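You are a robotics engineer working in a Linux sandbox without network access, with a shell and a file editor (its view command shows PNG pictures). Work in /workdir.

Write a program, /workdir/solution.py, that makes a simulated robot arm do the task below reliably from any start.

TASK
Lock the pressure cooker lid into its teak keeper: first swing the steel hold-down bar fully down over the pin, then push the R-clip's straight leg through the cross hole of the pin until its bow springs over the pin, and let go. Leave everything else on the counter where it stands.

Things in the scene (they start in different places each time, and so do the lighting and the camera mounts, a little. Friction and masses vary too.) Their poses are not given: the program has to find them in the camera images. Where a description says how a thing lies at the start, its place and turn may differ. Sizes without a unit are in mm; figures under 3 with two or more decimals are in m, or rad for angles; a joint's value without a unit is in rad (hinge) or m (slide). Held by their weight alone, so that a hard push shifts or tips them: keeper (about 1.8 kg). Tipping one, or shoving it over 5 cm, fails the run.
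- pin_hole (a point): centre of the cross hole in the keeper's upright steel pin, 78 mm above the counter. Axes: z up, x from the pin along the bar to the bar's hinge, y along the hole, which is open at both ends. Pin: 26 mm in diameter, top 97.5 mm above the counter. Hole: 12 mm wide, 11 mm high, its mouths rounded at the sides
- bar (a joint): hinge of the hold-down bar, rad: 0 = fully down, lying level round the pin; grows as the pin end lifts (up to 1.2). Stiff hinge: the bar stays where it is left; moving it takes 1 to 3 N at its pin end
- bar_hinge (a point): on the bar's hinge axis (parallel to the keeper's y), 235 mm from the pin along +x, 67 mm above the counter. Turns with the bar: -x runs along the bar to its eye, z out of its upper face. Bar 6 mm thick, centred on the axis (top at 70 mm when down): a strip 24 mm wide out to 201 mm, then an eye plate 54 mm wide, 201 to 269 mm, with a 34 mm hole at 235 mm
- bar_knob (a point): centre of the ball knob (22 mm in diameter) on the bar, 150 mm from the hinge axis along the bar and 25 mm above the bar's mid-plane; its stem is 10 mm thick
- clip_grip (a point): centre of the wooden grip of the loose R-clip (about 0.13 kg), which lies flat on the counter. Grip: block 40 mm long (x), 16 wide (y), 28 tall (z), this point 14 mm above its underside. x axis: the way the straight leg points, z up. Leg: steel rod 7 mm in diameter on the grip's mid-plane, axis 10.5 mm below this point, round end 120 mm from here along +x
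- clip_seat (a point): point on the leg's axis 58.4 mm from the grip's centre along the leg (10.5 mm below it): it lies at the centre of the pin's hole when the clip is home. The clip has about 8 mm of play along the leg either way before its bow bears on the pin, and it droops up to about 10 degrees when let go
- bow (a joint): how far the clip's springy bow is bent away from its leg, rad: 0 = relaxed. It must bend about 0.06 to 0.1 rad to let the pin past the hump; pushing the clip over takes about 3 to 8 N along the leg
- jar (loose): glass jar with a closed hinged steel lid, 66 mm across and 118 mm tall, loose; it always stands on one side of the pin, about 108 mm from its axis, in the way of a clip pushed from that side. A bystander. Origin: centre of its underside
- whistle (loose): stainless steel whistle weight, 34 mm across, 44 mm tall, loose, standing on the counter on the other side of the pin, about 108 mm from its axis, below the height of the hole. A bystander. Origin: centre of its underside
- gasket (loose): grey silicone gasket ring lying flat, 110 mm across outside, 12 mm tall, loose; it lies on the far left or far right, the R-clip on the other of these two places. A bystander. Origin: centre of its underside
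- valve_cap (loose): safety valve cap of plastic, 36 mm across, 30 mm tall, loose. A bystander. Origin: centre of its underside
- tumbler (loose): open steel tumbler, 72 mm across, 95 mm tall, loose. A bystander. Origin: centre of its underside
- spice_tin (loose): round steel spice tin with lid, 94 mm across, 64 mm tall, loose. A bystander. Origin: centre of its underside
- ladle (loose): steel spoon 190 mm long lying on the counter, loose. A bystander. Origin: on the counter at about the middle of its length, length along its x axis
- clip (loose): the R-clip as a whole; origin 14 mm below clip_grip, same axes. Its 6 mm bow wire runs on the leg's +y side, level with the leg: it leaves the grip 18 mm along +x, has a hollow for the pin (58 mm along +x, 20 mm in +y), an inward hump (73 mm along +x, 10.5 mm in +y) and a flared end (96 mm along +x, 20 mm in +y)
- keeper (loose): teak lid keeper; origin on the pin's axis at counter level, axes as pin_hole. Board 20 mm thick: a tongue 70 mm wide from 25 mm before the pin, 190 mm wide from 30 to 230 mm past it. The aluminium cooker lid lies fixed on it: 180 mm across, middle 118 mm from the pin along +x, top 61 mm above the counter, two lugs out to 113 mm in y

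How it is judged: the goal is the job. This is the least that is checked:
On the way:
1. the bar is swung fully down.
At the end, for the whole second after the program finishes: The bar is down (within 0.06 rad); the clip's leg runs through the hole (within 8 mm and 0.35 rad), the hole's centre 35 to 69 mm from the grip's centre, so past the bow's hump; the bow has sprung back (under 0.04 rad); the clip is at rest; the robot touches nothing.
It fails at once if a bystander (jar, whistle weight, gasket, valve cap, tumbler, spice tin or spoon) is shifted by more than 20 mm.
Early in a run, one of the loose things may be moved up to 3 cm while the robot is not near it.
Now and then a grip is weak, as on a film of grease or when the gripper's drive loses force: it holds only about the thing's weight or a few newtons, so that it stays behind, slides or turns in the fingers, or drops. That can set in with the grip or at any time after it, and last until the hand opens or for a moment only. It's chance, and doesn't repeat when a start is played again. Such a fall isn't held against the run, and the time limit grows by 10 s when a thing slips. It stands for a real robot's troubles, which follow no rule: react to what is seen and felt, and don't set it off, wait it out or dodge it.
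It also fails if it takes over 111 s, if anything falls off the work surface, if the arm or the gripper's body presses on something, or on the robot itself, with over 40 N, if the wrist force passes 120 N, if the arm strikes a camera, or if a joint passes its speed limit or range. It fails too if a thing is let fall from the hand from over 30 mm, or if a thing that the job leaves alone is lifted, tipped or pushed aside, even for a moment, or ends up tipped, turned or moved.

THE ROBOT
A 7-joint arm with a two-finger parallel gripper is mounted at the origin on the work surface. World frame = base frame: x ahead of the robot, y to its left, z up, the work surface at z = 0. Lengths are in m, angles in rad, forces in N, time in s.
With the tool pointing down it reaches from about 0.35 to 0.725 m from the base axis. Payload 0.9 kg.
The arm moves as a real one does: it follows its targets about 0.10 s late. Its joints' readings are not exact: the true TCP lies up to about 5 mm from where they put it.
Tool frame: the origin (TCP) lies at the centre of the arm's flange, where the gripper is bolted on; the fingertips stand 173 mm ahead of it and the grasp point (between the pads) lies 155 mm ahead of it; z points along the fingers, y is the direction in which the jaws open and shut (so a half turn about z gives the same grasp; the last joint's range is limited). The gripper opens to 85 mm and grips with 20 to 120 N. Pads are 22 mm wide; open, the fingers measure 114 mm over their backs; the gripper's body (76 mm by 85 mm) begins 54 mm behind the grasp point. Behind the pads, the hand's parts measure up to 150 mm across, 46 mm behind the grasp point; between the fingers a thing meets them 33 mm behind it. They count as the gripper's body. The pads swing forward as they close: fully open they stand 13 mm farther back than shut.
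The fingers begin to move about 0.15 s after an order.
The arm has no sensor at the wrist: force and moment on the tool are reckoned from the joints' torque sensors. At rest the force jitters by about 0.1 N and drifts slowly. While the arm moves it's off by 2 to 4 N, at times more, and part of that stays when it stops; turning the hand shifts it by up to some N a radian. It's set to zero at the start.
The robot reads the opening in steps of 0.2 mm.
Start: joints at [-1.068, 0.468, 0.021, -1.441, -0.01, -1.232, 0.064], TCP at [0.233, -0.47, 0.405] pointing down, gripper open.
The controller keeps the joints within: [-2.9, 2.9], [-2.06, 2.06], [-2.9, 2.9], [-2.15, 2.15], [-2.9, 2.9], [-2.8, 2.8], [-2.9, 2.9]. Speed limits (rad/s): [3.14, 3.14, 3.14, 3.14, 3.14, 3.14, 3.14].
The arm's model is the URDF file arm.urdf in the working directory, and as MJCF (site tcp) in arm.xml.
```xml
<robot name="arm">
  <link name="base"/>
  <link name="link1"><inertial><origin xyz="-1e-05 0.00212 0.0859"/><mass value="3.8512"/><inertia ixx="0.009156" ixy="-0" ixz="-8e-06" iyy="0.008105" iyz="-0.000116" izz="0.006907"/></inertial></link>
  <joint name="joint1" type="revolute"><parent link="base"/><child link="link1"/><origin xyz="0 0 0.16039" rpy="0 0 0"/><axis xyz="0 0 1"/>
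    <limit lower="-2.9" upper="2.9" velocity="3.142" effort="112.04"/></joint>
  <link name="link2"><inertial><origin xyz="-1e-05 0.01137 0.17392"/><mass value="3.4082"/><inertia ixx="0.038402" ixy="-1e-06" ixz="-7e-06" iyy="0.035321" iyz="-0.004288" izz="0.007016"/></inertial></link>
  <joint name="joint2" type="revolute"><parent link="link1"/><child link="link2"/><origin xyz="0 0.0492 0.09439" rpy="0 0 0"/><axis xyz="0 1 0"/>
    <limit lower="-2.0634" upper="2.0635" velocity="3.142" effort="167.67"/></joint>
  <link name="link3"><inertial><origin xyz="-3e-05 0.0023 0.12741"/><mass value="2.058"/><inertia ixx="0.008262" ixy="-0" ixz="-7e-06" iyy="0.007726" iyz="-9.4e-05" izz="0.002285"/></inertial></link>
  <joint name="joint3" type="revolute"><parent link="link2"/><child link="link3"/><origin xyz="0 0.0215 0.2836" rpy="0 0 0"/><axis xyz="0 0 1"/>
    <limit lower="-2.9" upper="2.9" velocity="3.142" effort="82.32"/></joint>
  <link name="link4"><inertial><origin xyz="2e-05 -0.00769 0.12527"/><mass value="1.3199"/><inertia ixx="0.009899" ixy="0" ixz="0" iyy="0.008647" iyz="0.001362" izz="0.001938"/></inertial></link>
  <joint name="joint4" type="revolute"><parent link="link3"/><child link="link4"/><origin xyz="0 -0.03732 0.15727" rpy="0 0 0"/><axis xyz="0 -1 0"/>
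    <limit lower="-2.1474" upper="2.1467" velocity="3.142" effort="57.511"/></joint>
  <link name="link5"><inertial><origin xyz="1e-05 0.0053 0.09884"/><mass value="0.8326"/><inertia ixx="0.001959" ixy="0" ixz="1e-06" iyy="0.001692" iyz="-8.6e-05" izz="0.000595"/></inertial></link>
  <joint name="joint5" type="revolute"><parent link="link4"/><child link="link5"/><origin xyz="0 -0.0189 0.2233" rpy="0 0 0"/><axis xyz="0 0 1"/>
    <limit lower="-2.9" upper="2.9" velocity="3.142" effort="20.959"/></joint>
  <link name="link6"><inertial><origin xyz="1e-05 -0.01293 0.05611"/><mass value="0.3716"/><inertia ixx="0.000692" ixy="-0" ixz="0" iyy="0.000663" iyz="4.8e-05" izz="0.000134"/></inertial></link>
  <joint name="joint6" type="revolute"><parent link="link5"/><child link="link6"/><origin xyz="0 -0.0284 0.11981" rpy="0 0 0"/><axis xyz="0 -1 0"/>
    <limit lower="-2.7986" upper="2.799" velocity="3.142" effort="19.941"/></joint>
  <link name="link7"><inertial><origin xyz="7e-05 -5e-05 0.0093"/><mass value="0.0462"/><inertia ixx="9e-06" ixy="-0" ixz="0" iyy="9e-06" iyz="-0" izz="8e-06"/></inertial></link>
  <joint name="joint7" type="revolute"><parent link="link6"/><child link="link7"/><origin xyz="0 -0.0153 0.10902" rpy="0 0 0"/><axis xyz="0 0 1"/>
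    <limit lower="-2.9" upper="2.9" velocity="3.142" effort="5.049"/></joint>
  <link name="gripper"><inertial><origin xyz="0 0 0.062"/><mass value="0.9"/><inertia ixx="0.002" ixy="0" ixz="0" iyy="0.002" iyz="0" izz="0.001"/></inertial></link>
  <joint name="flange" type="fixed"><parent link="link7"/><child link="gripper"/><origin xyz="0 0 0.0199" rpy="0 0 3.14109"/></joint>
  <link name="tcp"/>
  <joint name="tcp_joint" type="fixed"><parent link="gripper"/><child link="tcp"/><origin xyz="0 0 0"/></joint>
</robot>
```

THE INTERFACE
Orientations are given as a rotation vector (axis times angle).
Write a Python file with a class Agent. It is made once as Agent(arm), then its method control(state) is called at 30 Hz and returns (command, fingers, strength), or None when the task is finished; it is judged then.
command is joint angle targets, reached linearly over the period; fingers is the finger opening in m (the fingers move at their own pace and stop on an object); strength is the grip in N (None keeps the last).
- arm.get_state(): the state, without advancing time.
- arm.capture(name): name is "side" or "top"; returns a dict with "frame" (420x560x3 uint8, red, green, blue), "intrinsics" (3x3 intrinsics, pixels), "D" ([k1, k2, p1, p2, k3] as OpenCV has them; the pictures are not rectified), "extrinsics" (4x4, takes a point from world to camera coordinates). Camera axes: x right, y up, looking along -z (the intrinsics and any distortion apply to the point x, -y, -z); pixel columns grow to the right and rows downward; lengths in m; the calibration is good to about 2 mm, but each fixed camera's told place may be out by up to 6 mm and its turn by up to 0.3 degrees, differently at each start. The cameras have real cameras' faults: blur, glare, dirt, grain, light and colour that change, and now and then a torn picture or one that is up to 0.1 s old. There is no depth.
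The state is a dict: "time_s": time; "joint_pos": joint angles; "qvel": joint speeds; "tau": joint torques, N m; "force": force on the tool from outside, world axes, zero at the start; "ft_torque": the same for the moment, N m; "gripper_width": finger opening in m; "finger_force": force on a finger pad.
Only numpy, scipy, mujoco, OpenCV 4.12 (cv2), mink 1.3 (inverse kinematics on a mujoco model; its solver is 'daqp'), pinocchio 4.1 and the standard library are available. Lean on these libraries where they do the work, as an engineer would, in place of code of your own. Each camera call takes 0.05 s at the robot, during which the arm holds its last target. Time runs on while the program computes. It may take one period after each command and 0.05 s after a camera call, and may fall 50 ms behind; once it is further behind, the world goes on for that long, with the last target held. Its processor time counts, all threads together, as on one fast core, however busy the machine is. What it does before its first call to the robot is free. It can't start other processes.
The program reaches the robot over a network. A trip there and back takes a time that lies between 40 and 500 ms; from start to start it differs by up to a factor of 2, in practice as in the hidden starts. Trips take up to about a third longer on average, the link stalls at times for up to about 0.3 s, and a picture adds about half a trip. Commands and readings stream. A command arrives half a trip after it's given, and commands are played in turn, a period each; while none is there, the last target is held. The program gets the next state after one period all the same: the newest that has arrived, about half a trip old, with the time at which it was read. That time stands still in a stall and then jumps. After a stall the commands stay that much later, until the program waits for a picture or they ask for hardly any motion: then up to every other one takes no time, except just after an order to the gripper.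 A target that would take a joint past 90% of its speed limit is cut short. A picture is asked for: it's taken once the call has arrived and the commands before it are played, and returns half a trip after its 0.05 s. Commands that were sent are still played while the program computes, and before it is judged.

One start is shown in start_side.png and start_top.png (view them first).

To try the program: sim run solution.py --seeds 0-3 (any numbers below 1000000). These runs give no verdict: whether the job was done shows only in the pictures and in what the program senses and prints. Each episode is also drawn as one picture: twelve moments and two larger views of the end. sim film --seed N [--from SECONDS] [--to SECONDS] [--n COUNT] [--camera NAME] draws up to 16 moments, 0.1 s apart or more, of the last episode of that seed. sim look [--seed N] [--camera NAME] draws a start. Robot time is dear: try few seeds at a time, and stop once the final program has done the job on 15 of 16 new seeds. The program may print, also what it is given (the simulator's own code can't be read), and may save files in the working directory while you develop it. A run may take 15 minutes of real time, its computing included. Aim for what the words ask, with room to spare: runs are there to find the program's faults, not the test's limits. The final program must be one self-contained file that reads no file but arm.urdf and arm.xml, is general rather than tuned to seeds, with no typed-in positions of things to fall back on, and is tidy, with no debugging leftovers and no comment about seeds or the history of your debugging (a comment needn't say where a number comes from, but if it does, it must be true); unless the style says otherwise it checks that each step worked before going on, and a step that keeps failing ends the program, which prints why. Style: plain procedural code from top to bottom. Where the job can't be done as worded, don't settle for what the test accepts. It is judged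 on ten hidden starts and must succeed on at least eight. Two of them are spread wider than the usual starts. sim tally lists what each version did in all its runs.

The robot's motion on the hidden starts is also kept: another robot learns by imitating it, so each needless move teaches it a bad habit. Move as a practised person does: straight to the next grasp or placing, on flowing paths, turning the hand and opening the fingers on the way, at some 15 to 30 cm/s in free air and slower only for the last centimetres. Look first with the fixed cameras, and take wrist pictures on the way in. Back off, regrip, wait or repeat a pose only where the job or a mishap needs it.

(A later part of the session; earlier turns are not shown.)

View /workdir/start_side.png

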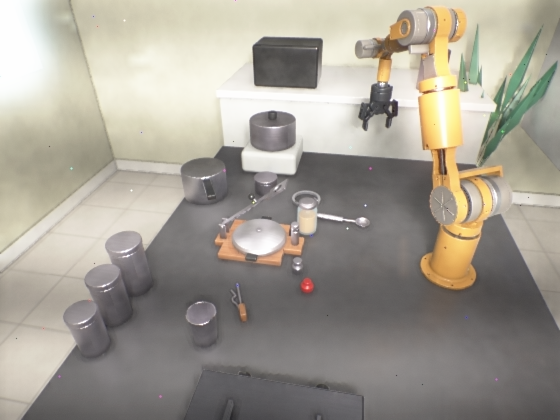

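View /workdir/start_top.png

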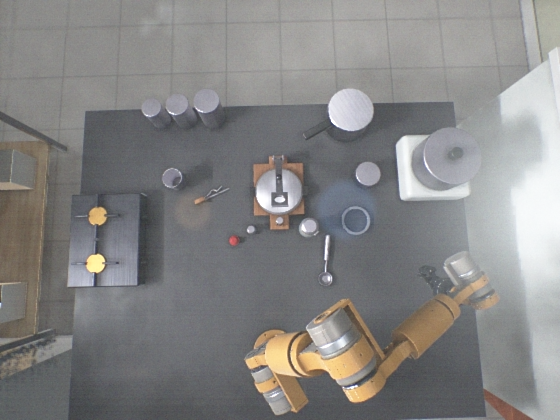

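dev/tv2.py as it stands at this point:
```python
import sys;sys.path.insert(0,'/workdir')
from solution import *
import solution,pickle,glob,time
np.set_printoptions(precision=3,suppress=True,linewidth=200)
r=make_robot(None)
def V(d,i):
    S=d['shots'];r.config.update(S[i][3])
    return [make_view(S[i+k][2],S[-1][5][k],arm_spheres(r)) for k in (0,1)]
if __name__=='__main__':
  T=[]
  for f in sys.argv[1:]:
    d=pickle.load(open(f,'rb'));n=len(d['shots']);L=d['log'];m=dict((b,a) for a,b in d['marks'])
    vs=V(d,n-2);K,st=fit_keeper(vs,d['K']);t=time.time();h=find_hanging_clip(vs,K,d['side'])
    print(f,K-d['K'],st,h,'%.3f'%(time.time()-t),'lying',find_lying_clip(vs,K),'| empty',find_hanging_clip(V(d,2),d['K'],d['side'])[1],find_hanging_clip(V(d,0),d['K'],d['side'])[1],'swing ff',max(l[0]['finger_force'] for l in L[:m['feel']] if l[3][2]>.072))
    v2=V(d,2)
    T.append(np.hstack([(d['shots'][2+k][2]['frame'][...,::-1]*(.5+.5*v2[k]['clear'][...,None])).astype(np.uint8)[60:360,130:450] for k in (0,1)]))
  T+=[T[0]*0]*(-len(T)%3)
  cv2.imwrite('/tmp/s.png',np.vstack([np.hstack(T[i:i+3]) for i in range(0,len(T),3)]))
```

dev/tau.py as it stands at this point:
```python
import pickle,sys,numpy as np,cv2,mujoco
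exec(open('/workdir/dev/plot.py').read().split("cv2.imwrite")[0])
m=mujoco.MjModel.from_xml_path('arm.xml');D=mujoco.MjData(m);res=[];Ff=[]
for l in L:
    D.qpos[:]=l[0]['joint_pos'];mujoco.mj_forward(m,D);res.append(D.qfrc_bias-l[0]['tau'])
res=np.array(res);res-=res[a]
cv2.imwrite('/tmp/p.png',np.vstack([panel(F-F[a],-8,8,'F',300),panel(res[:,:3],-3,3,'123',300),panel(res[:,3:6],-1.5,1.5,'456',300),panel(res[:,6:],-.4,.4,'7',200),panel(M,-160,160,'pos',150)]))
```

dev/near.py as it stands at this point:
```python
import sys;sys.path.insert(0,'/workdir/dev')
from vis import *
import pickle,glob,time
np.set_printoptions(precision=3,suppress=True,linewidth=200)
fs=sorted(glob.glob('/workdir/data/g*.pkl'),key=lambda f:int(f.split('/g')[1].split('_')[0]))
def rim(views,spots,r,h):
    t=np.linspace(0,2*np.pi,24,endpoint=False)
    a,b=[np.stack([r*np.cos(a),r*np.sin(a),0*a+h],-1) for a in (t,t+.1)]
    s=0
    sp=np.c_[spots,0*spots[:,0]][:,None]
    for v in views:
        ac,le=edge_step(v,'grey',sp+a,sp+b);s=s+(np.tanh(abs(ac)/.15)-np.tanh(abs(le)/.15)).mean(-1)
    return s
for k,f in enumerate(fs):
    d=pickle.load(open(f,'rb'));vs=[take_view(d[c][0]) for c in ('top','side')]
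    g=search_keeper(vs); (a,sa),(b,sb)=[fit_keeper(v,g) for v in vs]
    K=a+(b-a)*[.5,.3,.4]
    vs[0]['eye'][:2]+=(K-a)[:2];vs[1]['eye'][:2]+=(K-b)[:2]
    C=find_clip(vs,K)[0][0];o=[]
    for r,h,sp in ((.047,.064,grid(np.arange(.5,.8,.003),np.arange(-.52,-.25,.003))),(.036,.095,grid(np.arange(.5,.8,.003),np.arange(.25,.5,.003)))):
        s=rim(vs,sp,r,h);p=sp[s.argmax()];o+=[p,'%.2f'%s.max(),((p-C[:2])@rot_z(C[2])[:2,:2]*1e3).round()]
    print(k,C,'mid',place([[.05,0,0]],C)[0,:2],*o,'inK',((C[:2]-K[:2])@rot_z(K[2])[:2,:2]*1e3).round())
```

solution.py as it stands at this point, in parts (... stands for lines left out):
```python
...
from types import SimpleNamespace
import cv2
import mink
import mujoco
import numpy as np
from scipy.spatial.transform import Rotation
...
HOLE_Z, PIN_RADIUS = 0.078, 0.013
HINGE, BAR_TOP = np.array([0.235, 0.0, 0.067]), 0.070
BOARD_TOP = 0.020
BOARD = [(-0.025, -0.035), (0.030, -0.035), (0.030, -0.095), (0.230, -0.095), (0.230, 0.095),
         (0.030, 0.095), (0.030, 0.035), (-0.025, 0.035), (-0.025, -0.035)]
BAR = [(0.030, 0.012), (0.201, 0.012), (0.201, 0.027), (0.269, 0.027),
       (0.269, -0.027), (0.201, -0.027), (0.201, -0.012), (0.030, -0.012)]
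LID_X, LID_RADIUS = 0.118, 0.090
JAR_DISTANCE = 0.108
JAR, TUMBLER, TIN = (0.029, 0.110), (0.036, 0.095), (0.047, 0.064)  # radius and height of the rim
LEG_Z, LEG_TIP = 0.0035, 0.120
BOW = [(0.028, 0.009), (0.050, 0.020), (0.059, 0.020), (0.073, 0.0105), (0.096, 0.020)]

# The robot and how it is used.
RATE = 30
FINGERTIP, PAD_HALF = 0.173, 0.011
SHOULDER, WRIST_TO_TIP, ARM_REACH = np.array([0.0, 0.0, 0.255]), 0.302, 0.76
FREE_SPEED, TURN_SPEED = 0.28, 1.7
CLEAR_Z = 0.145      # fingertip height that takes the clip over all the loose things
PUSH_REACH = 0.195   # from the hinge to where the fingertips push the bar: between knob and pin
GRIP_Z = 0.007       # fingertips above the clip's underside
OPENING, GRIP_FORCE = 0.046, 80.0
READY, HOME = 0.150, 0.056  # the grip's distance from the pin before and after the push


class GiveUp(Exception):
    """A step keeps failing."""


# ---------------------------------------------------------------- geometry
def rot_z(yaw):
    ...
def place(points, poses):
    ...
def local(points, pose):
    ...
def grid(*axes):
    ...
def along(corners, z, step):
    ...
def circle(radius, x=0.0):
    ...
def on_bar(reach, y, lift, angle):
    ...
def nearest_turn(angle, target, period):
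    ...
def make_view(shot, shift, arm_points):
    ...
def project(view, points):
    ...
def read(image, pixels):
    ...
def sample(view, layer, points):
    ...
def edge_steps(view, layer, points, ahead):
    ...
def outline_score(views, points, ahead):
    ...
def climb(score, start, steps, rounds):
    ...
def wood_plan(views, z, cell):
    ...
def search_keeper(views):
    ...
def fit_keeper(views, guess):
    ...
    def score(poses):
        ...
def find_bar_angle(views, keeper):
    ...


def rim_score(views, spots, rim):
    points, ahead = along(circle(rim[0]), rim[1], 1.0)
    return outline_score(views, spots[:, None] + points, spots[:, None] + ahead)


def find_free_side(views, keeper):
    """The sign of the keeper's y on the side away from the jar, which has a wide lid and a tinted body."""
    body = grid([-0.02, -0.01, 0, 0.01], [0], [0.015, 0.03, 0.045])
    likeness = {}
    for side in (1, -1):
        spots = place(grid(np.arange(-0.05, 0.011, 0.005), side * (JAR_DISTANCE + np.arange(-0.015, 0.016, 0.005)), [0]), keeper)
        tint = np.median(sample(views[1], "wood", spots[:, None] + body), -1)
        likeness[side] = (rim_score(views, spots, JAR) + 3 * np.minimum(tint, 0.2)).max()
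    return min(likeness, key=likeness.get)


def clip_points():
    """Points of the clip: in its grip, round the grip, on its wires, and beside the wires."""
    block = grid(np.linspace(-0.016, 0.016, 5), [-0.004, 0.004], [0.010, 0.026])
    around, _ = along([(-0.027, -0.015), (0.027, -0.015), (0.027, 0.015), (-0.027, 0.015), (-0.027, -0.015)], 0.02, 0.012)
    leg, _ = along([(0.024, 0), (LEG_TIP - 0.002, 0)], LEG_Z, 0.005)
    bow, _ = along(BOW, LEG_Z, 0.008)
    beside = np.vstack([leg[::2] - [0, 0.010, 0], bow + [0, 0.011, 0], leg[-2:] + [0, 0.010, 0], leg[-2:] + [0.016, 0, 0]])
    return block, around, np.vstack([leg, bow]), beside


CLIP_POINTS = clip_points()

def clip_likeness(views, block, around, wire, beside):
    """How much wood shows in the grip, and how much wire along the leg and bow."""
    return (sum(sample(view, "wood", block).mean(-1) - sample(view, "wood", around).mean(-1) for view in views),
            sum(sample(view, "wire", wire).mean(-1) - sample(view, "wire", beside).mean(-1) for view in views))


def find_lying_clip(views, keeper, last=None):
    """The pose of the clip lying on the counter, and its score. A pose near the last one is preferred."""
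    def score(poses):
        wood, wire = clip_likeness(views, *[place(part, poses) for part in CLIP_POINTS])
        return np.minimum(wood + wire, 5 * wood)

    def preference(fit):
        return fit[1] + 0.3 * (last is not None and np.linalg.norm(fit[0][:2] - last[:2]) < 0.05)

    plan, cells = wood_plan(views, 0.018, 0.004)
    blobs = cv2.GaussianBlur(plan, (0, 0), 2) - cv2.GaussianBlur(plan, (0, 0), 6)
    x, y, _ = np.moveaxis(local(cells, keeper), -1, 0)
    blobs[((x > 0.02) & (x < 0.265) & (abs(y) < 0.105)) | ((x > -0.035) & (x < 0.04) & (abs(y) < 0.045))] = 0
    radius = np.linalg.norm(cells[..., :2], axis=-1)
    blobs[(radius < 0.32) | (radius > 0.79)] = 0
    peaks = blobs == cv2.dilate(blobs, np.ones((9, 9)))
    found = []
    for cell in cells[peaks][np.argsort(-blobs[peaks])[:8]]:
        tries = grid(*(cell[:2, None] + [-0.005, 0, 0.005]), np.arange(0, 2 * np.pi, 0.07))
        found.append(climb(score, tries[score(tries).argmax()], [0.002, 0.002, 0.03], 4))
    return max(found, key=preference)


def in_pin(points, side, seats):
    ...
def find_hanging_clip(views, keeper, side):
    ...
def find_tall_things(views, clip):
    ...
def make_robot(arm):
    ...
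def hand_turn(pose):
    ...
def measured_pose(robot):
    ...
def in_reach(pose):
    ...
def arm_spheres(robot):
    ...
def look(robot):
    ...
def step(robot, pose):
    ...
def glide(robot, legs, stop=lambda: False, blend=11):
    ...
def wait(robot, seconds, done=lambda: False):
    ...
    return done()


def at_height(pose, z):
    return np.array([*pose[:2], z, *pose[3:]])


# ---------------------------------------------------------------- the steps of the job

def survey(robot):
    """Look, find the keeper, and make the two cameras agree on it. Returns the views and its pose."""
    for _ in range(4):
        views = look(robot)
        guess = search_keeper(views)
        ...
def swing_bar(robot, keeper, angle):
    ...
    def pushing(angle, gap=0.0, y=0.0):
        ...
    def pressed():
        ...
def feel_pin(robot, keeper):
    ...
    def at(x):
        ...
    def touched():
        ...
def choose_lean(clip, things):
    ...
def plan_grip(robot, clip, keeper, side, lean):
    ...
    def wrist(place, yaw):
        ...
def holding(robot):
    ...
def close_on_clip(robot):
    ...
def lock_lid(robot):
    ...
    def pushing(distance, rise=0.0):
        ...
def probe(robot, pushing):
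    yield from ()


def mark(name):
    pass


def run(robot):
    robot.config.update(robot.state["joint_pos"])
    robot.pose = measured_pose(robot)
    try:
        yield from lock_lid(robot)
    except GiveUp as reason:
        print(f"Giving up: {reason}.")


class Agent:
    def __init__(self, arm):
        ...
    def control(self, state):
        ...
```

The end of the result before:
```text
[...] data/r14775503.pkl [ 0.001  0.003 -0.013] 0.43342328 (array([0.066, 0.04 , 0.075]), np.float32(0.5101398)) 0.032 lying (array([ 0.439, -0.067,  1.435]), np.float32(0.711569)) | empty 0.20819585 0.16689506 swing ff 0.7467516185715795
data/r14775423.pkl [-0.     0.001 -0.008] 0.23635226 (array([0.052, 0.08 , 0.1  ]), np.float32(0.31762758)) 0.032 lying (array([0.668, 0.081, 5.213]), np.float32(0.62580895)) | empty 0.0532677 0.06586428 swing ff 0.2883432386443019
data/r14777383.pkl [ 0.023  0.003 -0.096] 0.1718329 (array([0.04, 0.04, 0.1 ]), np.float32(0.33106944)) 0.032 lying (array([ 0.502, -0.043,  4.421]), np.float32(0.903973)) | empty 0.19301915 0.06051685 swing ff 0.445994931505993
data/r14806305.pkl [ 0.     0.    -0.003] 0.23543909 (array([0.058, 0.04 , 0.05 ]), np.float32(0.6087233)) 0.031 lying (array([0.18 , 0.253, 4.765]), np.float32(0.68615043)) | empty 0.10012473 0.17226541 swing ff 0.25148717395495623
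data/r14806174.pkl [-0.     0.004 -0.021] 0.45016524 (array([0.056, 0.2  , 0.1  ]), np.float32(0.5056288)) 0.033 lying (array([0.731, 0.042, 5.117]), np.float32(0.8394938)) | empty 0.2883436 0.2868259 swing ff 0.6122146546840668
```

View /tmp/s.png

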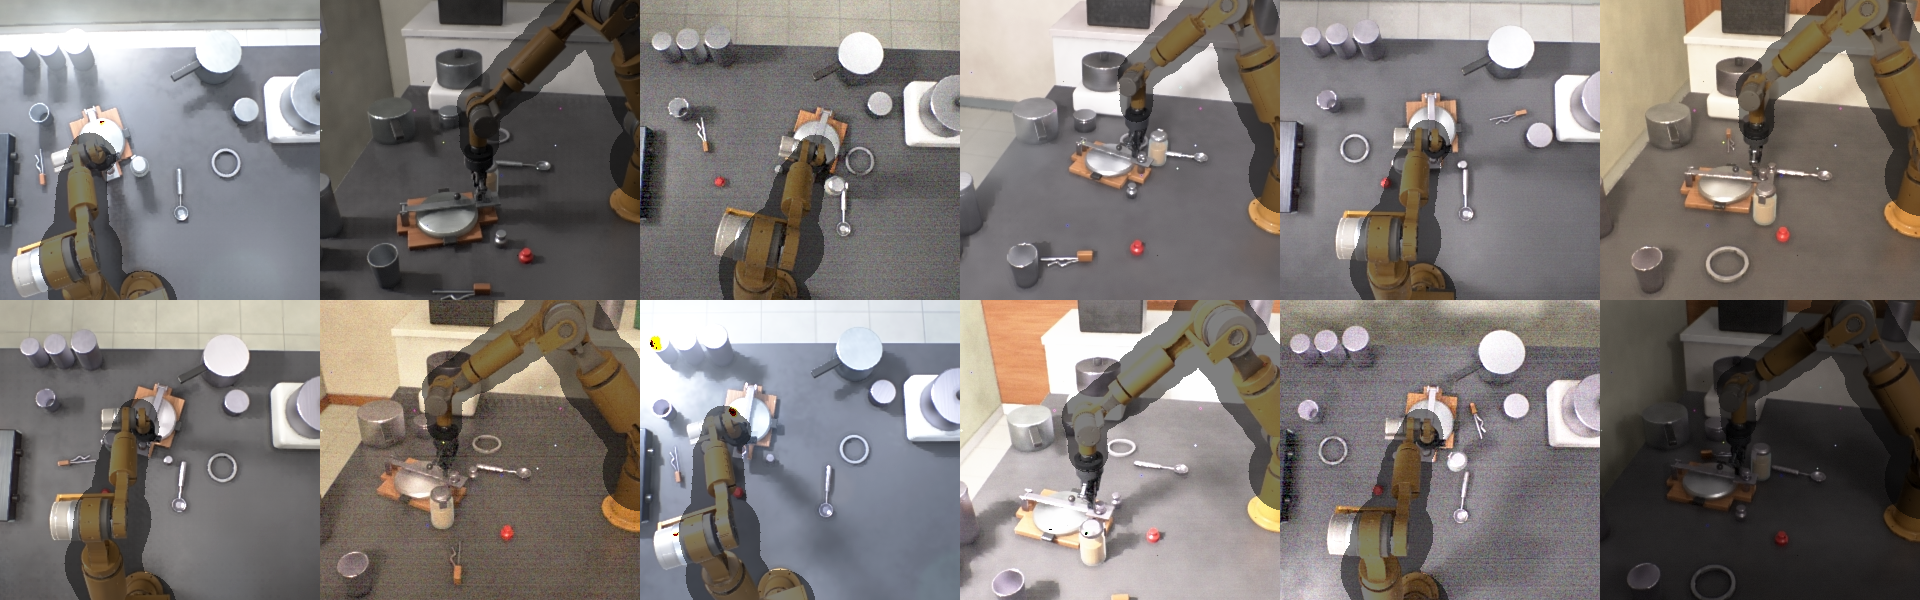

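```bash
cd /workdir; python - <<'E'
s=open('solution.py').read()
a=s.index('def find_free_side');b=s.index('def clip_points')
s=s[:a]+'''def find_jar(views, keeper):
    """The jar's place beside the pin. It has a wide lid over a tinted body."""
    offsets = JAR_DISTANCE + np.arange(-0.015, 0.016, 0.004)
    spots = place(grid(np.arange(-0.05, 0.011, 0.004), np.r_[offsets, -offsets], [0.0]), keeper)
    body = grid([-0.02, -0.01, 0, 0.01], [0], [0.015, 0.03, 0.045])
    tint = np.median(sample(views[1], "wood", spots[:, None] + body), -1)
    return spots[(rim_score(views, spots, JAR) + 3 * np.minimum(tint, 0.2)).argmax()]


def other_wood(views, keeper, jar):
    """The views with the wood colour of the keeper and the jar blanked out."""
    solids = [place(grid([0.03, 0.23], [-0.095, 0.095], [0, BOARD_TOP]), keeper),
              place(grid([-0.025, 0.26], [-0.035, 0.035], [0, BOARD_TOP]), keeper),
              jar + [(x, y, z) for x, y in circle(JAR[0] + 0.004) for z in (0.0, 0.08)]]
    blanked = [dict(view, wood=view["wood"].copy()) for view in views]
    for view in blanked:
        for solid in solids:
            hull = cv2.convexHull(project(view, solid).round().astype(np.int32))
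            cv2.fillConvexPoly(view["wood"], hull, 0.0)
            cv2.polylines(view["wood"], [hull], True, 0.0, 3)
    return blanked


'''+s[b:]
s=s.replace('''    x, y, _ = np.moveaxis(local(cells, keeper), -1, 0)
    blobs[((x > 0.02) & (x < 0.265) & (abs(y) < 0.105)) | ((x > -0.035) & (x < 0.04) & (abs(y) < 0.045))] = 0
''','').replace("def find_lying_clip(views, keeper, last=None)","def find_lying_clip(views, last=None)")
s=s.replace("    peaks = blobs == cv2.dilate(blobs, np.ones((9, 9)))\n","    peaks = (blobs == cv2.dilate(blobs, np.ones((9, 9)))) & (radius > 0.32) & (radius < 0.79)\n").replace("    blobs[(radius < 0.32) | (radius > 0.79)] = 0\n","")
open('solution.py','w').write(s)
E
cat > dev/tv3.py <<'E'
import sys;sys.path.insert(0,'/workdir/dev')
from tv2 import *
for f in sys.argv[1:]:
    d=pickle.load(open(f,'rb'));n=len(d['shots'])
    v0=V(d,0);K0=fit_keeper(v0,d['K'])[0];J=find_jar(v0,K0)
    vs=V(d,n-2);K,st=fit_keeper(vs,d['K']);w=other_wood(vs,K,J);w2=other_wood(V(d,2),d['K'],J);w0=other_wood(v0,K0,J)
    print(f,find_hanging_clip(w,K,d['side']),'false lying %.2f'%find_lying_clip(w)[1],'| empty %.2f %.2f'%(find_hanging_clip(w2,d['K'],d['side'])[1],find_hanging_clip(w0,K0,d['side'])[1]),'true lying %.2f'%find_lying_clip(w2)[1])
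if len(sys.argv)==1:
  r.config.update(np.array([-1.068, 0.468, 0.021, -1.441, -0.01, -1.232, 0.064]))
  for f in sorted(glob.glob('/workdir/data/g*.pkl'),key=lambda f:int(f.split('/g')[1].split('_')[0])):
    d=pickle.load(open(f,'rb'));vs=[make_view(d[c][0],[0,0],arm_spheres(r)) for c in ('top','side')]
    g=search_keeper(vs);a,b=[fit_keeper([v],g)[0] for v in vs];K=a+(b-a)*[.5,.3,.4]
    vs[0]['eye'][:2]+=(K-a)[:2];vs[1]['eye'][:2]+=(K-b)[:2]
    J=find_jar(vs,K);w=other_wood(vs,K,J);C,s=find_lying_clip(w)
    for v in w: cv2.circle(v['wood'],project(v,np.array([*C[:2],.014])).astype(int).tolist(),14,0,-1)
    print(f[14:17],local(J,K),C,'%.2f false %.2f'%(s,find_lying_clip(w)[1]),'empty %.2f'%find_hanging_clip(w,K,-np.sign(local(J,K)[1]))[1],find_bar_angle(vs,K),len(find_tall_things(vs,C)),choose_lean(C,find_tall_things(vs,C)))
E
python dev/tv3.py data/r14775213.pkl data/r14775503.pkl data/r14775423.pkl data/r14777383.pkl data/r14806305.pkl data/r14806174.pkl; python dev/tv3.py
```

```text
data/r14775213.pkl (array([0.066, 0.   , 0.075]), np.float32(0.5499519)) false lying 0.82 | empty 0.02 0.10 true lying 1.71
data/r14775503.pkl (array([0.066, 0.04 , 0.05 ]), np.float32(0.381714)) false lying 0.80 | empty 0.02 0.11 true lying 1.52
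data/r14775423.pkl (array([0.052, 0.08 , 0.1  ]), np.float32(0.31762758)) false lying 0.50 | empty 0.05 0.04 true lying 1.19
data/r14777383.pkl (array([0.046, 0.   , 0.05 ]), np.float32(0.12389534)) false lying 0.97 | empty 0.10 0.14 true lying 1.42
data/r14806305.pkl (array([0.058, 0.12 , 0.05 ]), np.float32(0.47845107)) false lying 0.54 | empty 0.05 0.04 true lying 1.20
data/r14806174.pkl (array([0.058, 0.08 , 0.075]), np.float32(0.43080354)) false lying 0.78 | empty 0.05 0.12 true lying 1.50
g0_ [-0.022  0.113  0.   ] [ 0.5   -0.172  4.719] 1.48 false 0.34 empty 0.03 0.88 0 0.0
g1_ [-0.018 -0.105  0.   ] [0.395 0.383 0.14 ] 1.83 false 0.49 empty 0.10 0.5700000000000001 0 0.0
g2_ [-0.026 -0.093  0.   ] [0.514 0.262 0.199] 1.59 false 0.69 empty 0.10 0.74 0 0.0
g3_ [-0.022  0.113  0.   ] [0.452 0.311 4.823] 1.57 false 0.44 empty 0.13 0.77 0 0.0
g4_ [-0.018  0.109  0.   ] [ 0.629 -0.351  1.795] 1.24 false 0.44 empty 0.04 0.41000000000000003 1 0.45
g5_ [-0.022  0.113  0.   ] [0.439 0.364 0.155] 1.22 false 0.64 empty 0.04 0.41000000000000003 1 0.0
g6_ [-0.026 -0.113  0.   ] [ 0.66  -0.204  3.453] 1.68 false 0.56 empty 0.12 1.2 0 0.0
g7_ [-0.022 -0.109  0.   ] [ 0.578 -0.194  4.104] 1.06 false 0.45 empty 0.06 0.5700000000000001 0 0.0
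g8_ [-0.022  0.113  0.   ] [ 0.516 -0.362  1.603] 1.64 false 0.42 empty 0.04 0.9400000000000001 0 0.0
g9_ [-0.014 -0.105  0.   ] [ 0.614 -0.185  5.468] 0.79 false 0.47 empty 0.06 0.81 0 0.0
g10 [-0.026  0.113  0.   ] [0.451 0.301 0.689] 1.77 false 0.38 empty 0.07 0.6900000000000001 0 0.0
g11 [-0.018  0.105  0.   ] [ 0.56  -0.216  5.39 ] 0.66 false 0.26 empty 0.02 0.44 0 0.0
g12 [-0.014 -0.113  0.   ] [ 0.603 -0.235  2.015] 1.70 false 0.41 empty 0.04 0.58 1 0.0
g13 [-0.018  0.113  0.   ] [ 0.433 -0.35   1.156] 1.37 false 0.55 empty 0.07 0.44 0 0.0
g14 [-0.01  -0.105  0.   ] [0.565 0.228 0.991] 1.27 false 0.32 empty 0.05 0.77 0 0.0
g15 [-0.022  0.113  0.   ] [ 0.439 -0.466  1.271] 1.24 false 0.29 empty 0.02 0.73 0 0.0
g16 [-0.014 -0.105  0.   ] [ 0.623 -0.284  2.951] 1.81 false 0.50 empty 0.08 0.77 1 0.0
g17 [-0.03  -0.109  0.   ] [0.38  0.319 4.366] 1.60 false 0.43 empty 0.04 0.51 0 0.0
```

```bash
cd /workdir; python - <<'E'
s=open('solution.py').read()
a=s.index('# ---------------------------------------------------------------- the steps of the job');b=s.index('def run(robot)')
s=s[:a]+'''# ---------------------------------------------------------------- the bar

def survey(robot):
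    """Look, find the keeper, and make the two cameras agree on it. Returns the views and its pose."""
    for _ in range(4):
        views = look(robot)
        guess = search_keeper(views)
        (top, top_strength), (side, side_strength) = [fit_keeper([view], guess) for view in views]
        if np.all(abs(top - side) < [0.03, 0.035, 0.05]) and min(top_strength, side_strength) > 0.04:
            keeper = top + (side - top) * [0.5, 0.3, 0.4]
            for view, shift, seen in zip(views, robot.shifts, (top, side)):
                shift += (keeper - seen)[:2]
                view["eye"][:2] += (keeper - seen)[:2]
            return views, keeper
    raise GiveUp("the two cameras do not show the keeper alike")


def stand_back(robot, keeper, side):
    """Lift the hand and take it out of the cameras' way, on the given side of the keeper."""
    here = robot.pose
    x, y, _ = place([[-0.09, side * 0.21, 0]], keeper)[0]
    stretch = max(1.0, 0.37 / np.hypot(x, y))
    yaw = here[3] + np.arctan2(y, x) - np.arctan2(here[1], here[0])
    yield from glide(robot, [(at_height(here, max(here[2], CLEAR_Z)), 0.2),
                             ([x * stretch, y * stretch, 0.21, yaw, 0.0], FREE_SPEED)])


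def swing_bar(robot, keeper, angle):
    """Push the bar down along its arc with shut fingertips. Returns whether it met its stop."""
    yaw = nearest_turn(keeper[2], robot.pose[3] + robot.config.q[6], np.pi)

    def on_top(angle, gap=0.0, y=0.0):
        edge = PAD_HALF * min(1.0, angle / 0.4)  # a steep bar meets the pads' near edge
        pose = np.array([*place([on_bar(PUSH_REACH, y, 0.003 + gap, angle) + [edge, 0, 0]], keeper)[0], yaw, 0.0])
        while not in_reach(pose) and abs(pose[4]) < 0.5:
            pose[4] -= 0.01 * np.cos(yaw - keeper[2])
        return pose

    def pressed():
        return robot.state["finger_force"] > 3.0

    robot.fingers = 0.0
    beside = on_top(angle, 0.04, np.clip(local(robot.pose[:3], keeper)[1], -0.07, 0.07))
    legs = [(at_height(beside, max(beside[2], CLEAR_Z)), FREE_SPEED), (on_top(angle, 0.025), FREE_SPEED)]
    legs += [(on_top(a), 0.16 if a > 0.15 else 0.08) for a in np.linspace(max(angle - 0.08, 0.03), 0.03, 8)]
    legs += [(at_height(on_top(0.0), BAR_TOP + 0.001), 0.025), (at_height(on_top(0.0), BAR_TOP - 0.010), 0.007)]
    yield from glide(robot, legs, pressed)
    if not (yield from wait(robot, 0.8, pressed)):
        return False
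    robot.floor = measured_pose(robot)[2] - BAR_TOP
    return abs(robot.floor) < 0.009


def feel_pin(robot, keeper):
    """Run the fingertips along the lowered bar up to the pin. Returns whether they touch it."""
    height = robot.floor + BAR_TOP + 0.004

    def at(x):
        return np.array([*place([[x, 0, height]], keeper)[0], robot.pose[3], 0.0])

    def touched():
        return robot.state["finger_force"] > 0.3 and measured_pose(robot)[2] > height - 0.002

    legs = [(at(HINGE[0] - PUSH_REACH - 0.001), 0.05), (at(TOUCH_X + 0.005), 0.025), (at(TOUCH_X - 0.018), 0.007)]
    yield from glide(robot, legs, touched, blend=5)
    return (yield from wait(robot, 0.8, touched))


def pin_offset(robot, keeper):
    """The shift that takes the keeper's pose to where the fingertips now touch its pin."""
    return (local(measured_pose(robot)[:3], keeper)[0] - TOUCH_X) * rot_z(keeper[2])[:, 0]


def lower_bar(robot):
    """Swing the bar down and feel for the pin. Returns the keeper's pose, the jar's place and the clip's pose,
    and the tall things near the clip."""
    for _ in range(3):
        views, keeper = survey(robot)
        jar = find_jar(views, keeper)
        clip, _ = find_lying_clip(other_wood(views, keeper, jar))
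        robot.K = keeper; mark("swing")#DEV
        if (yield from swing_bar(robot, keeper, find_bar_angle(views, keeper))) and (yield from feel_pin(robot, keeper)):
            print("floor", robot.floor, "err", pin_offset(robot, keeper), "jar", local(jar, keeper)); mark("felt")#DEV
            robot.shifts += pin_offset(robot, keeper)[:2]
            views = look(robot)  # a second look, as things may have been moved meanwhile
            robot.state = robot.arm.get_state()
            keeper = keeper + pin_offset(robot, keeper)  # the touch may have nudged it
            print("keeper", keeper, fit_keeper(views, keeper)[0] - keeper)#DEV
            if np.linalg.norm((fit_keeper(views, keeper)[0] - keeper)[:2]) < 0.008:
                return keeper, jar, clip, views
        print("The bar or the pin was not where it had been seen: looking again.")
        yield from stand_back(robot, keeper, -1)
    raise GiveUp("the bar could not be pressed down round the pin")


# ---------------------------------------------------------------- the clip

def choose_lean(clip, things):
    """The least lean along the clip that keeps the hand's wide knuckles off the tall things."""
    knuckles = grid([-0.018, 0, 0.018], [-0.068, -0.04, 0.04, 0.068], [0.045, 0.06, 0.075, 0.09])
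    options = []
    for lean in (0.0, 0.15, -0.15, 0.3, -0.3, 0.45, -0.45):
        if lean == 0 or in_reach(np.array([*clip[:2], CLEAR_Z, clip[2], lean])):
            points = place(Rotation.from_euler("y", lean).apply(knuckles) + [0, 0, GRIP_Z], clip)
            gaps = [np.maximum(np.linalg.norm(points[:, :2] - centre, axis=1) - radius, points[:, 2] - height).min()
                    for centre, radius, height in things]
            options.append((min(gaps + [0.005]) - 0.002 * abs(lean), lean))
    return max(options)[1]


def plan_grip(robot, clip, keeper, side, lean):
    """The hand's pose on the clip and its yaw at the pin, with the least turning of the last joint."""
    def last_joint(spot, yaw):
        swing = np.arctan2(spot[1], spot[0]) - np.arctan2(robot.pose[1], robot.pose[0])
        return robot.config.q[6] + swing - (yaw - robot.pose[3])

    beside_pin = place([[0, side * (READY + HOME) / 2, 0]], keeper)[0]
    options = []
    for half_turns, turns in grid(range(-5, 4), range(-2, 3)):
        grip_yaw = clip[2] + half_turns * np.pi
        push_yaw = keeper[2] - side * np.pi / 2 + (half_turns + 2 * turns) * np.pi
        at_clip, at_pin = last_joint(clip, grip_yaw), last_joint(beside_pin, push_yaw)
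        overrun = max(0.0, max(abs(at_clip), abs(at_pin)) + abs(lean) - 2.6)
        options.append((abs(at_clip - robot.config.q[6]) + 1.5 * abs(at_pin - at_clip) + 100 * overrun, grip_yaw, push_yaw))
    _, grip_yaw, push_yaw = min(options)
    height = robot.floor + GRIP_Z + PAD_HALF * abs(np.sin(lean))
    return np.array([*clip[:2], height, grip_yaw, lean * np.cos(grip_yaw - clip[2])]), push_yaw


def holding(robot):
    return 0.009 < robot.state["gripper_width"] < 0.019


def let_go(robot):
    robot.fingers = OPENING
    yield from wait(robot, 0.35)


def grasp(robot, grip):
    """Go over the other things and down to the grip, and shut the fingers. Returns whether they hold the clip firmly."""
    def landed():
        return robot.state["finger_force"] > 3.0 and robot.state["gripper_width"] > OPENING - 0.005

    def firm():
        return holding(robot) and robot.state["finger_force"] > 0.8 * GRIP_FORCE

    robot.fingers, robot.strength = OPENING, GRIP_FORCE
    legs = [(at_height(robot.pose, max(robot.pose[2], CLEAR_Z)), FREE_SPEED), (at_height(grip, CLEAR_Z), FREE_SPEED),
            (at_height(grip, grip[2] + 0.03), FREE_SPEED), (grip, 0.07)]
    mark("toclip")#DEV
    if not (yield from glide(robot, legs, landed)):
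        mark("grip")#DEV
        robot.fingers = 0.0
        if (yield from wait(robot, 2.0, lambda: firm() or landed())) and firm():
            return True
    print("The fingers did not get a firm hold of the clip.")
    print(robot.state)#DEV
    yield from let_go(robot)
    return False


def carry(robot, ready):
    """Carry the clip to the ready pose. Returns whether it stayed put in the fingers.

    The pads' force is steady while the clip hangs free, and jumps when it slides or turns.
    """
    start, steady = robot.pose, []

    def slipped():
        force = robot.state["finger_force"]
        if not steady and measured_pose(robot)[2] > start[2] + 0.015:
            steady.append(force)
        return not holding(robot) or force < 0.8 * GRIP_FORCE or (bool(steady) and abs(force - steady[0]) > SLIP_JUMP)

    mark("carry")#DEV
    legs = [(at_height(start, start[2] + 0.012), 0.1), (at_height(start, CLEAR_Z), FREE_SPEED),
            (at_height(ready, CLEAR_Z), FREE_SPEED), (ready, 0.15)]
    return not (yield from glide(robot, legs, slipped))


def push_home(robot, keeper, side, pushing, distance):
    """Push the clip along the hole from the given distance. Returns whether the leg went into the hole.

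    The keeper slides too easily for the wrist force to tell a miss. The pads' force tells of any touch,
    and if one comes before the bow can have met the pin, a look shows whether the keeper is being shoved.
    """
    mark("insert")#DEV
    goal, speed, free, touch, at_bow = HOME, 0.0, None, None, []
    carried = robot.state["finger_force"]
    while distance > goal:
        speed = min(PUSH_SPEED, speed + 0.005, 0.006 + 6 * (distance - goal))
        distance -= speed / RATE
        yield from step(robot, pushing(distance))
        force, reached = robot.state["finger_force"], side * local(measured_pose(robot)[:3], keeper)[1]
        if not holding(robot) or (reached > LEG_TIP + 0.008 and abs(force - carried) > 2 * SLIP_JUMP):
            return False
        if reached > READY - 0.004 or free is None:
            free = force
        elif reached < BOW_MEETS + 0.010:
            if at_bow and np.ptp(at_bow) <= 0.02 < np.ptp(at_bow + [force]):
                goal = np.clip(reached - (BOW_MEETS - SEAT), HOME - 0.008, HOME + 0.003)
                print("bow at", reached)#DEV
            at_bow.append(force)
        elif touch is None and abs(force - free) > 0.08:
            touch = reached
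        if touch is not None and distance < touch - 0.014:
            seen, _ = fit_keeper(look(robot), keeper)
            print("touch", touch, local([*seen[:2], 0], keeper))#DEV
            if np.linalg.norm((seen - keeper)[:2]) > 0.007:
                return False
            robot.state = robot.arm.get_state()
            speed, free, touch = 0.0, None, None
    return bool(at_bow) and np.ptp(at_bow) > 0.01


def set_down(robot, clip, grip):
    """Put a clip that has slipped in the fingers back where it lay.

    However far it has drooped, its tip meets the counter on the way and it pivots flat about that.
    """
    mark("setdown")#DEV
    forward = rot_z(clip[2])[:, 0]
    arc = [grip + [*(LEG_TIP * ((1 - np.cos(a)) * forward + [0, 0, np.sin(a)])), 0, 0] for a in np.linspace(1.3, 0, 9)]
    high = CLEAR_Z + (LEG_TIP - 0.01 if np.linalg.norm(robot.pose[:2] - grip[:2]) > 0.08 else 0)
    above = at_height(arc[0], high)
    while not in_reach(above) and above[2] > CLEAR_Z:
        above[2] -= 0.01
    legs = [(at_height(robot.pose, high), 0.2), (above, FREE_SPEED), (arc[0], 0.15)]
    if (yield from glide(robot, legs, lambda: not holding(robot))):
        return
    robot.strength = 20.0
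    yield from glide(robot, [(pose, 0.08) for pose in arc[1:-1]] + [(arc[-1], 0.04)])


def fit_clip(robot, views, keeper, side, clip):
    """Take the clip from the counter, push it through the pin and let go."""
    grip, push_yaw = plan_grip(robot, clip, keeper, side, choose_lean(clip, find_tall_things(views, clip)))
    robot.K = keeper; robot.side = side; robot.C = clip; print("clip", clip, "grip", grip, push_yaw)#DEV

    def pushing(distance):
        height = grip[2] + HOLE_Z - LEG_Z + LEG_SAG
        return np.array([*place([[0, side * distance, height]], keeper)[0], push_yaw, grip[4]])

    if not (yield from grasp(robot, grip)):
        return
    if not (yield from carry(robot, pushing(READY))):
        print("The clip slipped on the way.")
        print(len(LOG), robot.state["finger_force"], robot.state["gripper_width"])#DEV
    elif not (yield from push_home(robot, keeper, side, pushing, READY)):
        print("The leg did not go into the hole.")
        if holding(robot):
            yield from glide(robot, [(pushing(READY + 0.01), 0.06)])
    else:
        mark("open")#DEV
        return (yield from let_go(robot))
    if holding(robot):
        yield from set_down(robot, clip, grip)
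    yield from let_go(robot)


def push_further(robot, keeper, side, seat):
    """Take the clip that hangs short of home in the pin, push it home and let go."""
    heading = keeper[2] - side * np.pi / 2
    yaw = nearest_turn(heading, robot.pose[3] + robot.config.q[6], np.pi)

    def on_grip(seat):
        point = place(in_pin(np.array([[0, 0, GRIP_Z]]), side, [seat]), keeper)[0, 0]
        return np.array([*point[:2], point[2] + robot.floor, yaw + seat[2], -seat[1] * np.cos(yaw - heading)])

    if (yield from grasp(robot, on_grip(seat))):
        yield from glide(robot, [(on_grip([seat[0] - 0.003, 0, 0]), 0.02), (on_grip([HOME, 0, 0]), PUSH_SPEED)])
        yield from let_go(robot)


# ---------------------------------------------------------------- the job

def lock_lid(robot):
    keeper, jar, clip, views = yield from lower_bar(robot)
    side = -np.sign(local(jar, keeper)[1])
    clip, score = find_lying_clip(other_wood(views, keeper, jar), clip)
    print("score", score)#DEV
    if score > LYING_SCORE:
        robot.pose = robot.pose
        yield from fit_clip(robot, views, keeper, side, clip)

    for _ in range(5):
        near = np.sign(local(robot.pose[:3], keeper)[1])
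        for lookout, needed in ((near, 1.0), (-near, LYING_SCORE)):
            yield from stand_back(robot, keeper, lookout)
            views = look(robot)
            seen, _ = fit_keeper(views, search_keeper(views))
            clip_views = other_wood(views, seen, jar)
            seat, hanging = find_hanging_clip(clip_views, seen, side)
            lying, score = find_lying_clip(clip_views, clip)
            print("check", local([*seen[:2], 0], keeper), seen[2] - keeper[2], "seat", seat, hanging, "lying", lying, score)#DEV
            if hanging > HANGING_SCORE or score > needed:
                break
        else:
            raise GiveUp("the clip is neither in the pin nor lying on the counter")

        if hanging > HANGING_SCORE and seat[0] < PAST_HUMP:
            print(f"The lid is locked: the pin is {1000 * seat[0]:.0f} mm from the clip's grip.")
            return
        if hanging > HANGING_SCORE:
            print("The clip hangs short of home: pushing it further.")
            yield from push_further(robot, seen, side, seat)
            continue
        if np.linalg.norm((seen - keeper)[:2]) > 0.004:
            print("The keeper has shifted: feeling for the pin again.")
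            keeper, jar, _, _ = yield from lower_bar(robot)
        clip = lying
        yield from fit_clip(robot, views, keeper, side, clip)
    raise GiveUp("the clip could not be pushed home")


'''+s[b:]
s=s.replace('''READY, HOME = 0.150, 0.056  # the grip's distance from the pin before and after the push
''','''READY, HOME = 0.158, 0.054  # the grip's distance from the pin before and after the push
PUSH_SPEED = 0.035
TOUCH_X = PIN_RADIUS + PAD_HALF
LEG_SAG = 0.0015     # how far the leg's tip sinks once the pads carry the clip
SLIP_JUMP = 0.5      # change of the pads' force, in N, that means the clip has moved in them
LYING_SCORE, HANGING_SCORE = 0.55, 0.22  # least scores at which the clip counts as seen
''').replace('''LEG_Z, LEG_TIP = 0.0035, 0.120
''','''LEG_Z, LEG_TIP = 0.0035, 0.120
SEAT, PAST_HUMP, BOW_MEETS = 0.058, 0.069, 0.089  # from the grip to the pin: home, at most, at first touch of the bow
''').replace("        robot.pose = robot.pose\n","")
open('dev/work.py','w').write(s)
E
cat > dev/go.sh <<'E'
#!/bin/bash
# go.sh seeds [extra patch file]
cd /workdir
grep -v '#DEV$' dev/work.py > solution.py
cat dev/work.py dev/wrap.py $2 > dev/logged.py
sim run dev/logged.py --seeds $1 | grep -v drawn | sed 's/(forces smoothed.*limit)//'
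E
chmod +x dev/go.sh; dev/go.sh 7-12
```

```text
seed 7: ran (22.9 s, 0.41 s of it while the program computed)
  peaks : {'wrist_N': 27.53, 'joint_speed': 0.4}
  printed:
    floor -0.003103993150106066 err [-0.0019  0.0004  0.    ] jar [-0.022 -0.109  0.   ]
    keeper [ 0.4926  0.0558 -0.1935] [ 0.0008 -0.0012  0.0075]
    score 1.0737132
    clip [ 0.5628 -0.2002  4.1038] grip [ 0.5628 -0.2002  0.0039 -2.1794  0.    ] -1.7642963267948957
    bow at 0.08288763062164262
    check [-0.0003 -0.0001  0.    ] -0.0002500000000000002 seat [0.058 0.08  0.1  ] 0.397424 lying [0.5105 0.1193 1.735 ] 0.80645436
    The lid is locked: the pin is 58 mm from the clip's grip.
    /workdir/data/r15090352.pkl
seed 8: ran (22.42 s, 0.4 s of it while the program computed)
  peaks : {'wrist_N': 33.55, 'joint_speed': 0.26}
  printed:
    floor -0.0028658098560711 err [0.0023 0.0005 0.    ] jar [-0.022  0.113  0.   ]
    keeper [0.4574 0.0202 0.1983] [ 0.0025 -0.001   0.005 ]
    score 1.019206
    clip [ 0.533  -0.36    1.5988] grip [ 0.533  -0.36    0.0041 -1.5428 -0.    ] -1.3725463267948952
    bow at 0.08832018893372183
    check [0.0003 0.0093 0.    ] -0.0470000000000001 seat [0.068 0.08  0.025] 0.6448792 lying [ 0.4735 -0.0372  4.55  ] 0.6938694
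    The lid is locked: the pin is 68 mm from the clip's grip.
    /workdir/data/r15090884.pkl
seed 9: ran (26.97 s, 0.53 s of it while the program computed)
  peaks : {'wrist_N': 29.04, 'joint_speed': 0.31}
  printed:
    floor -0.00297170923190454 err [-0.0041 -0.0008 -0.    ] jar [-0.014 -0.105  0.   ]
    keeper [0.4701 0.0099 0.1925] [ 0.0007 -0.0013 -0.0038]
    score 0.87982166
    clip [ 0.6298 -0.1827  5.5163] grip [ 0.6298 -0.1827  0.004  -0.7669  0.    ] -1.3782963267948953
    bow at 0.09192969490398911
    check [-0.0038 -0.0058  0.    ] 0.027500000000000024 seat [0.066 0.    0.025] 0.20297536 lying [0.4583 0.0715 2.0225] 0.45771056
    /workdir/data/r15092886.pkl
    check [-0.0037 -0.0065  0.    ] 0.03125000000000003 seat [0.068 0.    0.025] 0.20903724 lying [ 0.6613 -0.2155  5.0125] 0.18927816
    Giving up: the clip is neither in the pin nor lying on the counter.
seed 10: ran (26.4 s, 0.42 s of it while the program computed)
  peaks : {'wrist_N': 37.96, 'joint_speed': 0.31}
  printed:
    floor -0.0032485220530608927 err [ 0.0014 -0.0003 -0.    ] jar [-0.026  0.113  0.   ]
    keeper [ 0.5212  0.0137 -0.244 ] [ 0.0013 -0.001  -0.0025]
    score 1.6982783
    clip [0.4585 0.2805 0.685 ] grip [0.4585 0.2805 0.0038 0.685  0.    ] 1.3267963267948975
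    touch 0.12488379856149859 [-0.0029 -0.0004  0.    ]
    bow at 0.09694600934758954
    check [0.0015 0.0012 0.    ] -0.005999999999999978 seat [ 0.066  0.08  -0.025] 0.701449 lying [ 0.514  -0.0502  1.7538] 0.8183402
    The lid is locked: the pin is 66 mm from the clip's grip.
    /workdir/data/r15093175.pkl
seed 11: ran (29.17 s, 0.59 s of it while the program computed)
  peaks : {'wrist_N': 36.94, 'joint_speed': 0.5}
  printed:
    floor -0.0029873437315628137 err [-0.0011  0.0004  0.    ] jar [-0.018  0.105  0.   ]
    keeper [ 0.4752  0.0458 -0.3252] [ 0.0019 -0.0007 -0.005 ]
    score 0.3695605
    check [-0.0032  0.0005  0.    ] -0.003500000000000003 seat [0.086 0.08  0.175] 0.035724066 lying [ 0.5493 -0.193   5.4488] 0.38029593
    check [-0.0022 -0.0005  0.    ] -0.0022500000000000298 seat [ 0.094  0.2   -0.   ] 0.02508391 lying [ 0.5503 -0.192   5.4088] 0.737259
    clip [ 0.5503 -0.192   5.4088] grip [ 0.5503 -0.192   0.004  -0.8744  0.    ] 1.2455463267948974
    /workdir/data/r15112760.pkl
    check [0.0009 0.0086 0.    ] -0.04600000000000015 seat [ 0.058  0.12  -0.025] 0.44984317 lying [ 0.469  -0.0747  1.6025] 0.52433276
    The lid is locked: the pin is 58 mm from the clip's grip.
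seed 12: ran (88.36 s, 1.24 s of it while the program computed)
  peaks : {'wrist_N': 46.33, 'joint_speed': 0.3}
  printed:
    floor -0.0028267640134991834 err [ 0.0005 -0.0001 -0.    ] jar [-0.014 -0.113  0.   ]
    keeper [ 0.429   0.1473 -0.2302] [-0.0001 -0.0015  0.005 ]
    score 1.0351028
    clip [ 0.591  -0.2235  2.0337] grip [ 0.591  -0.2235  0.0042 -1.1078 -0.    ] 1.3405463267948976
    touch 0.10575289819375658 [-0.0039 -0.0067  0.    ]
    The leg did not go into the hole.
    /workdir/data/r15112860.pkl
    check [-0.0026 -0.0062  0.    ] 0.0315 seat [0.07 0.04 0.2 ] 0.033975013 lying [ 0.5955 -0.2235  2.0375] 1.8416661
    The keeper has shifted: feeling for the pin again.
    floor -0.0027750970973267064 err [-0.0016  0.0003  0.    ] jar [-0.006 -0.113  0.   ]
    keeper [ 0.4193  0.1413 -0.1885] [-0.0002  0.0005 -0.01  ]
    clip [ 0.5955 -0.2235  2.0375] grip [ 0.5955 -0.2235  0.0042 -1.1041 -0.    ] 1.3822963267948976
    The clip slipped on the way.
    1077 62.2221565246582 0.014693999999999999
    check [-0.0022 -0.0037  0.    ] 0.018500000000000044 seat [0.068 0.    0.2  ] 0.07063556 lying [ 0.5945 -0.2215  2.015 ] 1.7628348
    The keeper has shifted: feeling for the pin again.
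    floor -0.002719952391953967 err [ 0.0007 -0.0001 -0.    ] jar [-0.002 -0.109  0.   ]
    keeper [ 0.4127  0.1395 -0.1747] [ 0.0004 -0.0005  0.0013]
    clip [ 0.5945 -0.2215  2.015 ] grip [ 0.5945 -0.2215  0.0043 -1.1266 -0.    ] 1.3960463267948975
    touch 0.10736873105974733 [-0.0025 -0.0045  0.    ]
    bow at 0.08652621548624397
    check [-0.0021 -0.0051  0.    ] 0.028500000000000053 seat [ 0.072  0.    -0.025] 0.44319832 lying [0.4315 0.2315 4.7675] 0.79784846
    The clip hangs short of home: pushing it further.
    check [-0.0015 -0.0156  0.    ] 0.08600000000000006 seat [ 0.07   0.2   -0.075] 0.42931798 lying [0.4228 0.1995 1.3075] 0.8582202
    The clip hangs short of home: pushing it further.
    check [-0.0021 -0.0144  0.    ] 0.07850000000000007 seat [ 0.052  0.2   -0.05 ] 0.4477142 lying [0.4195 0.1908 1.2825] 0.8204434
    The lid is locked: the pin is 52 mm from the clip's grip.
6 run
```

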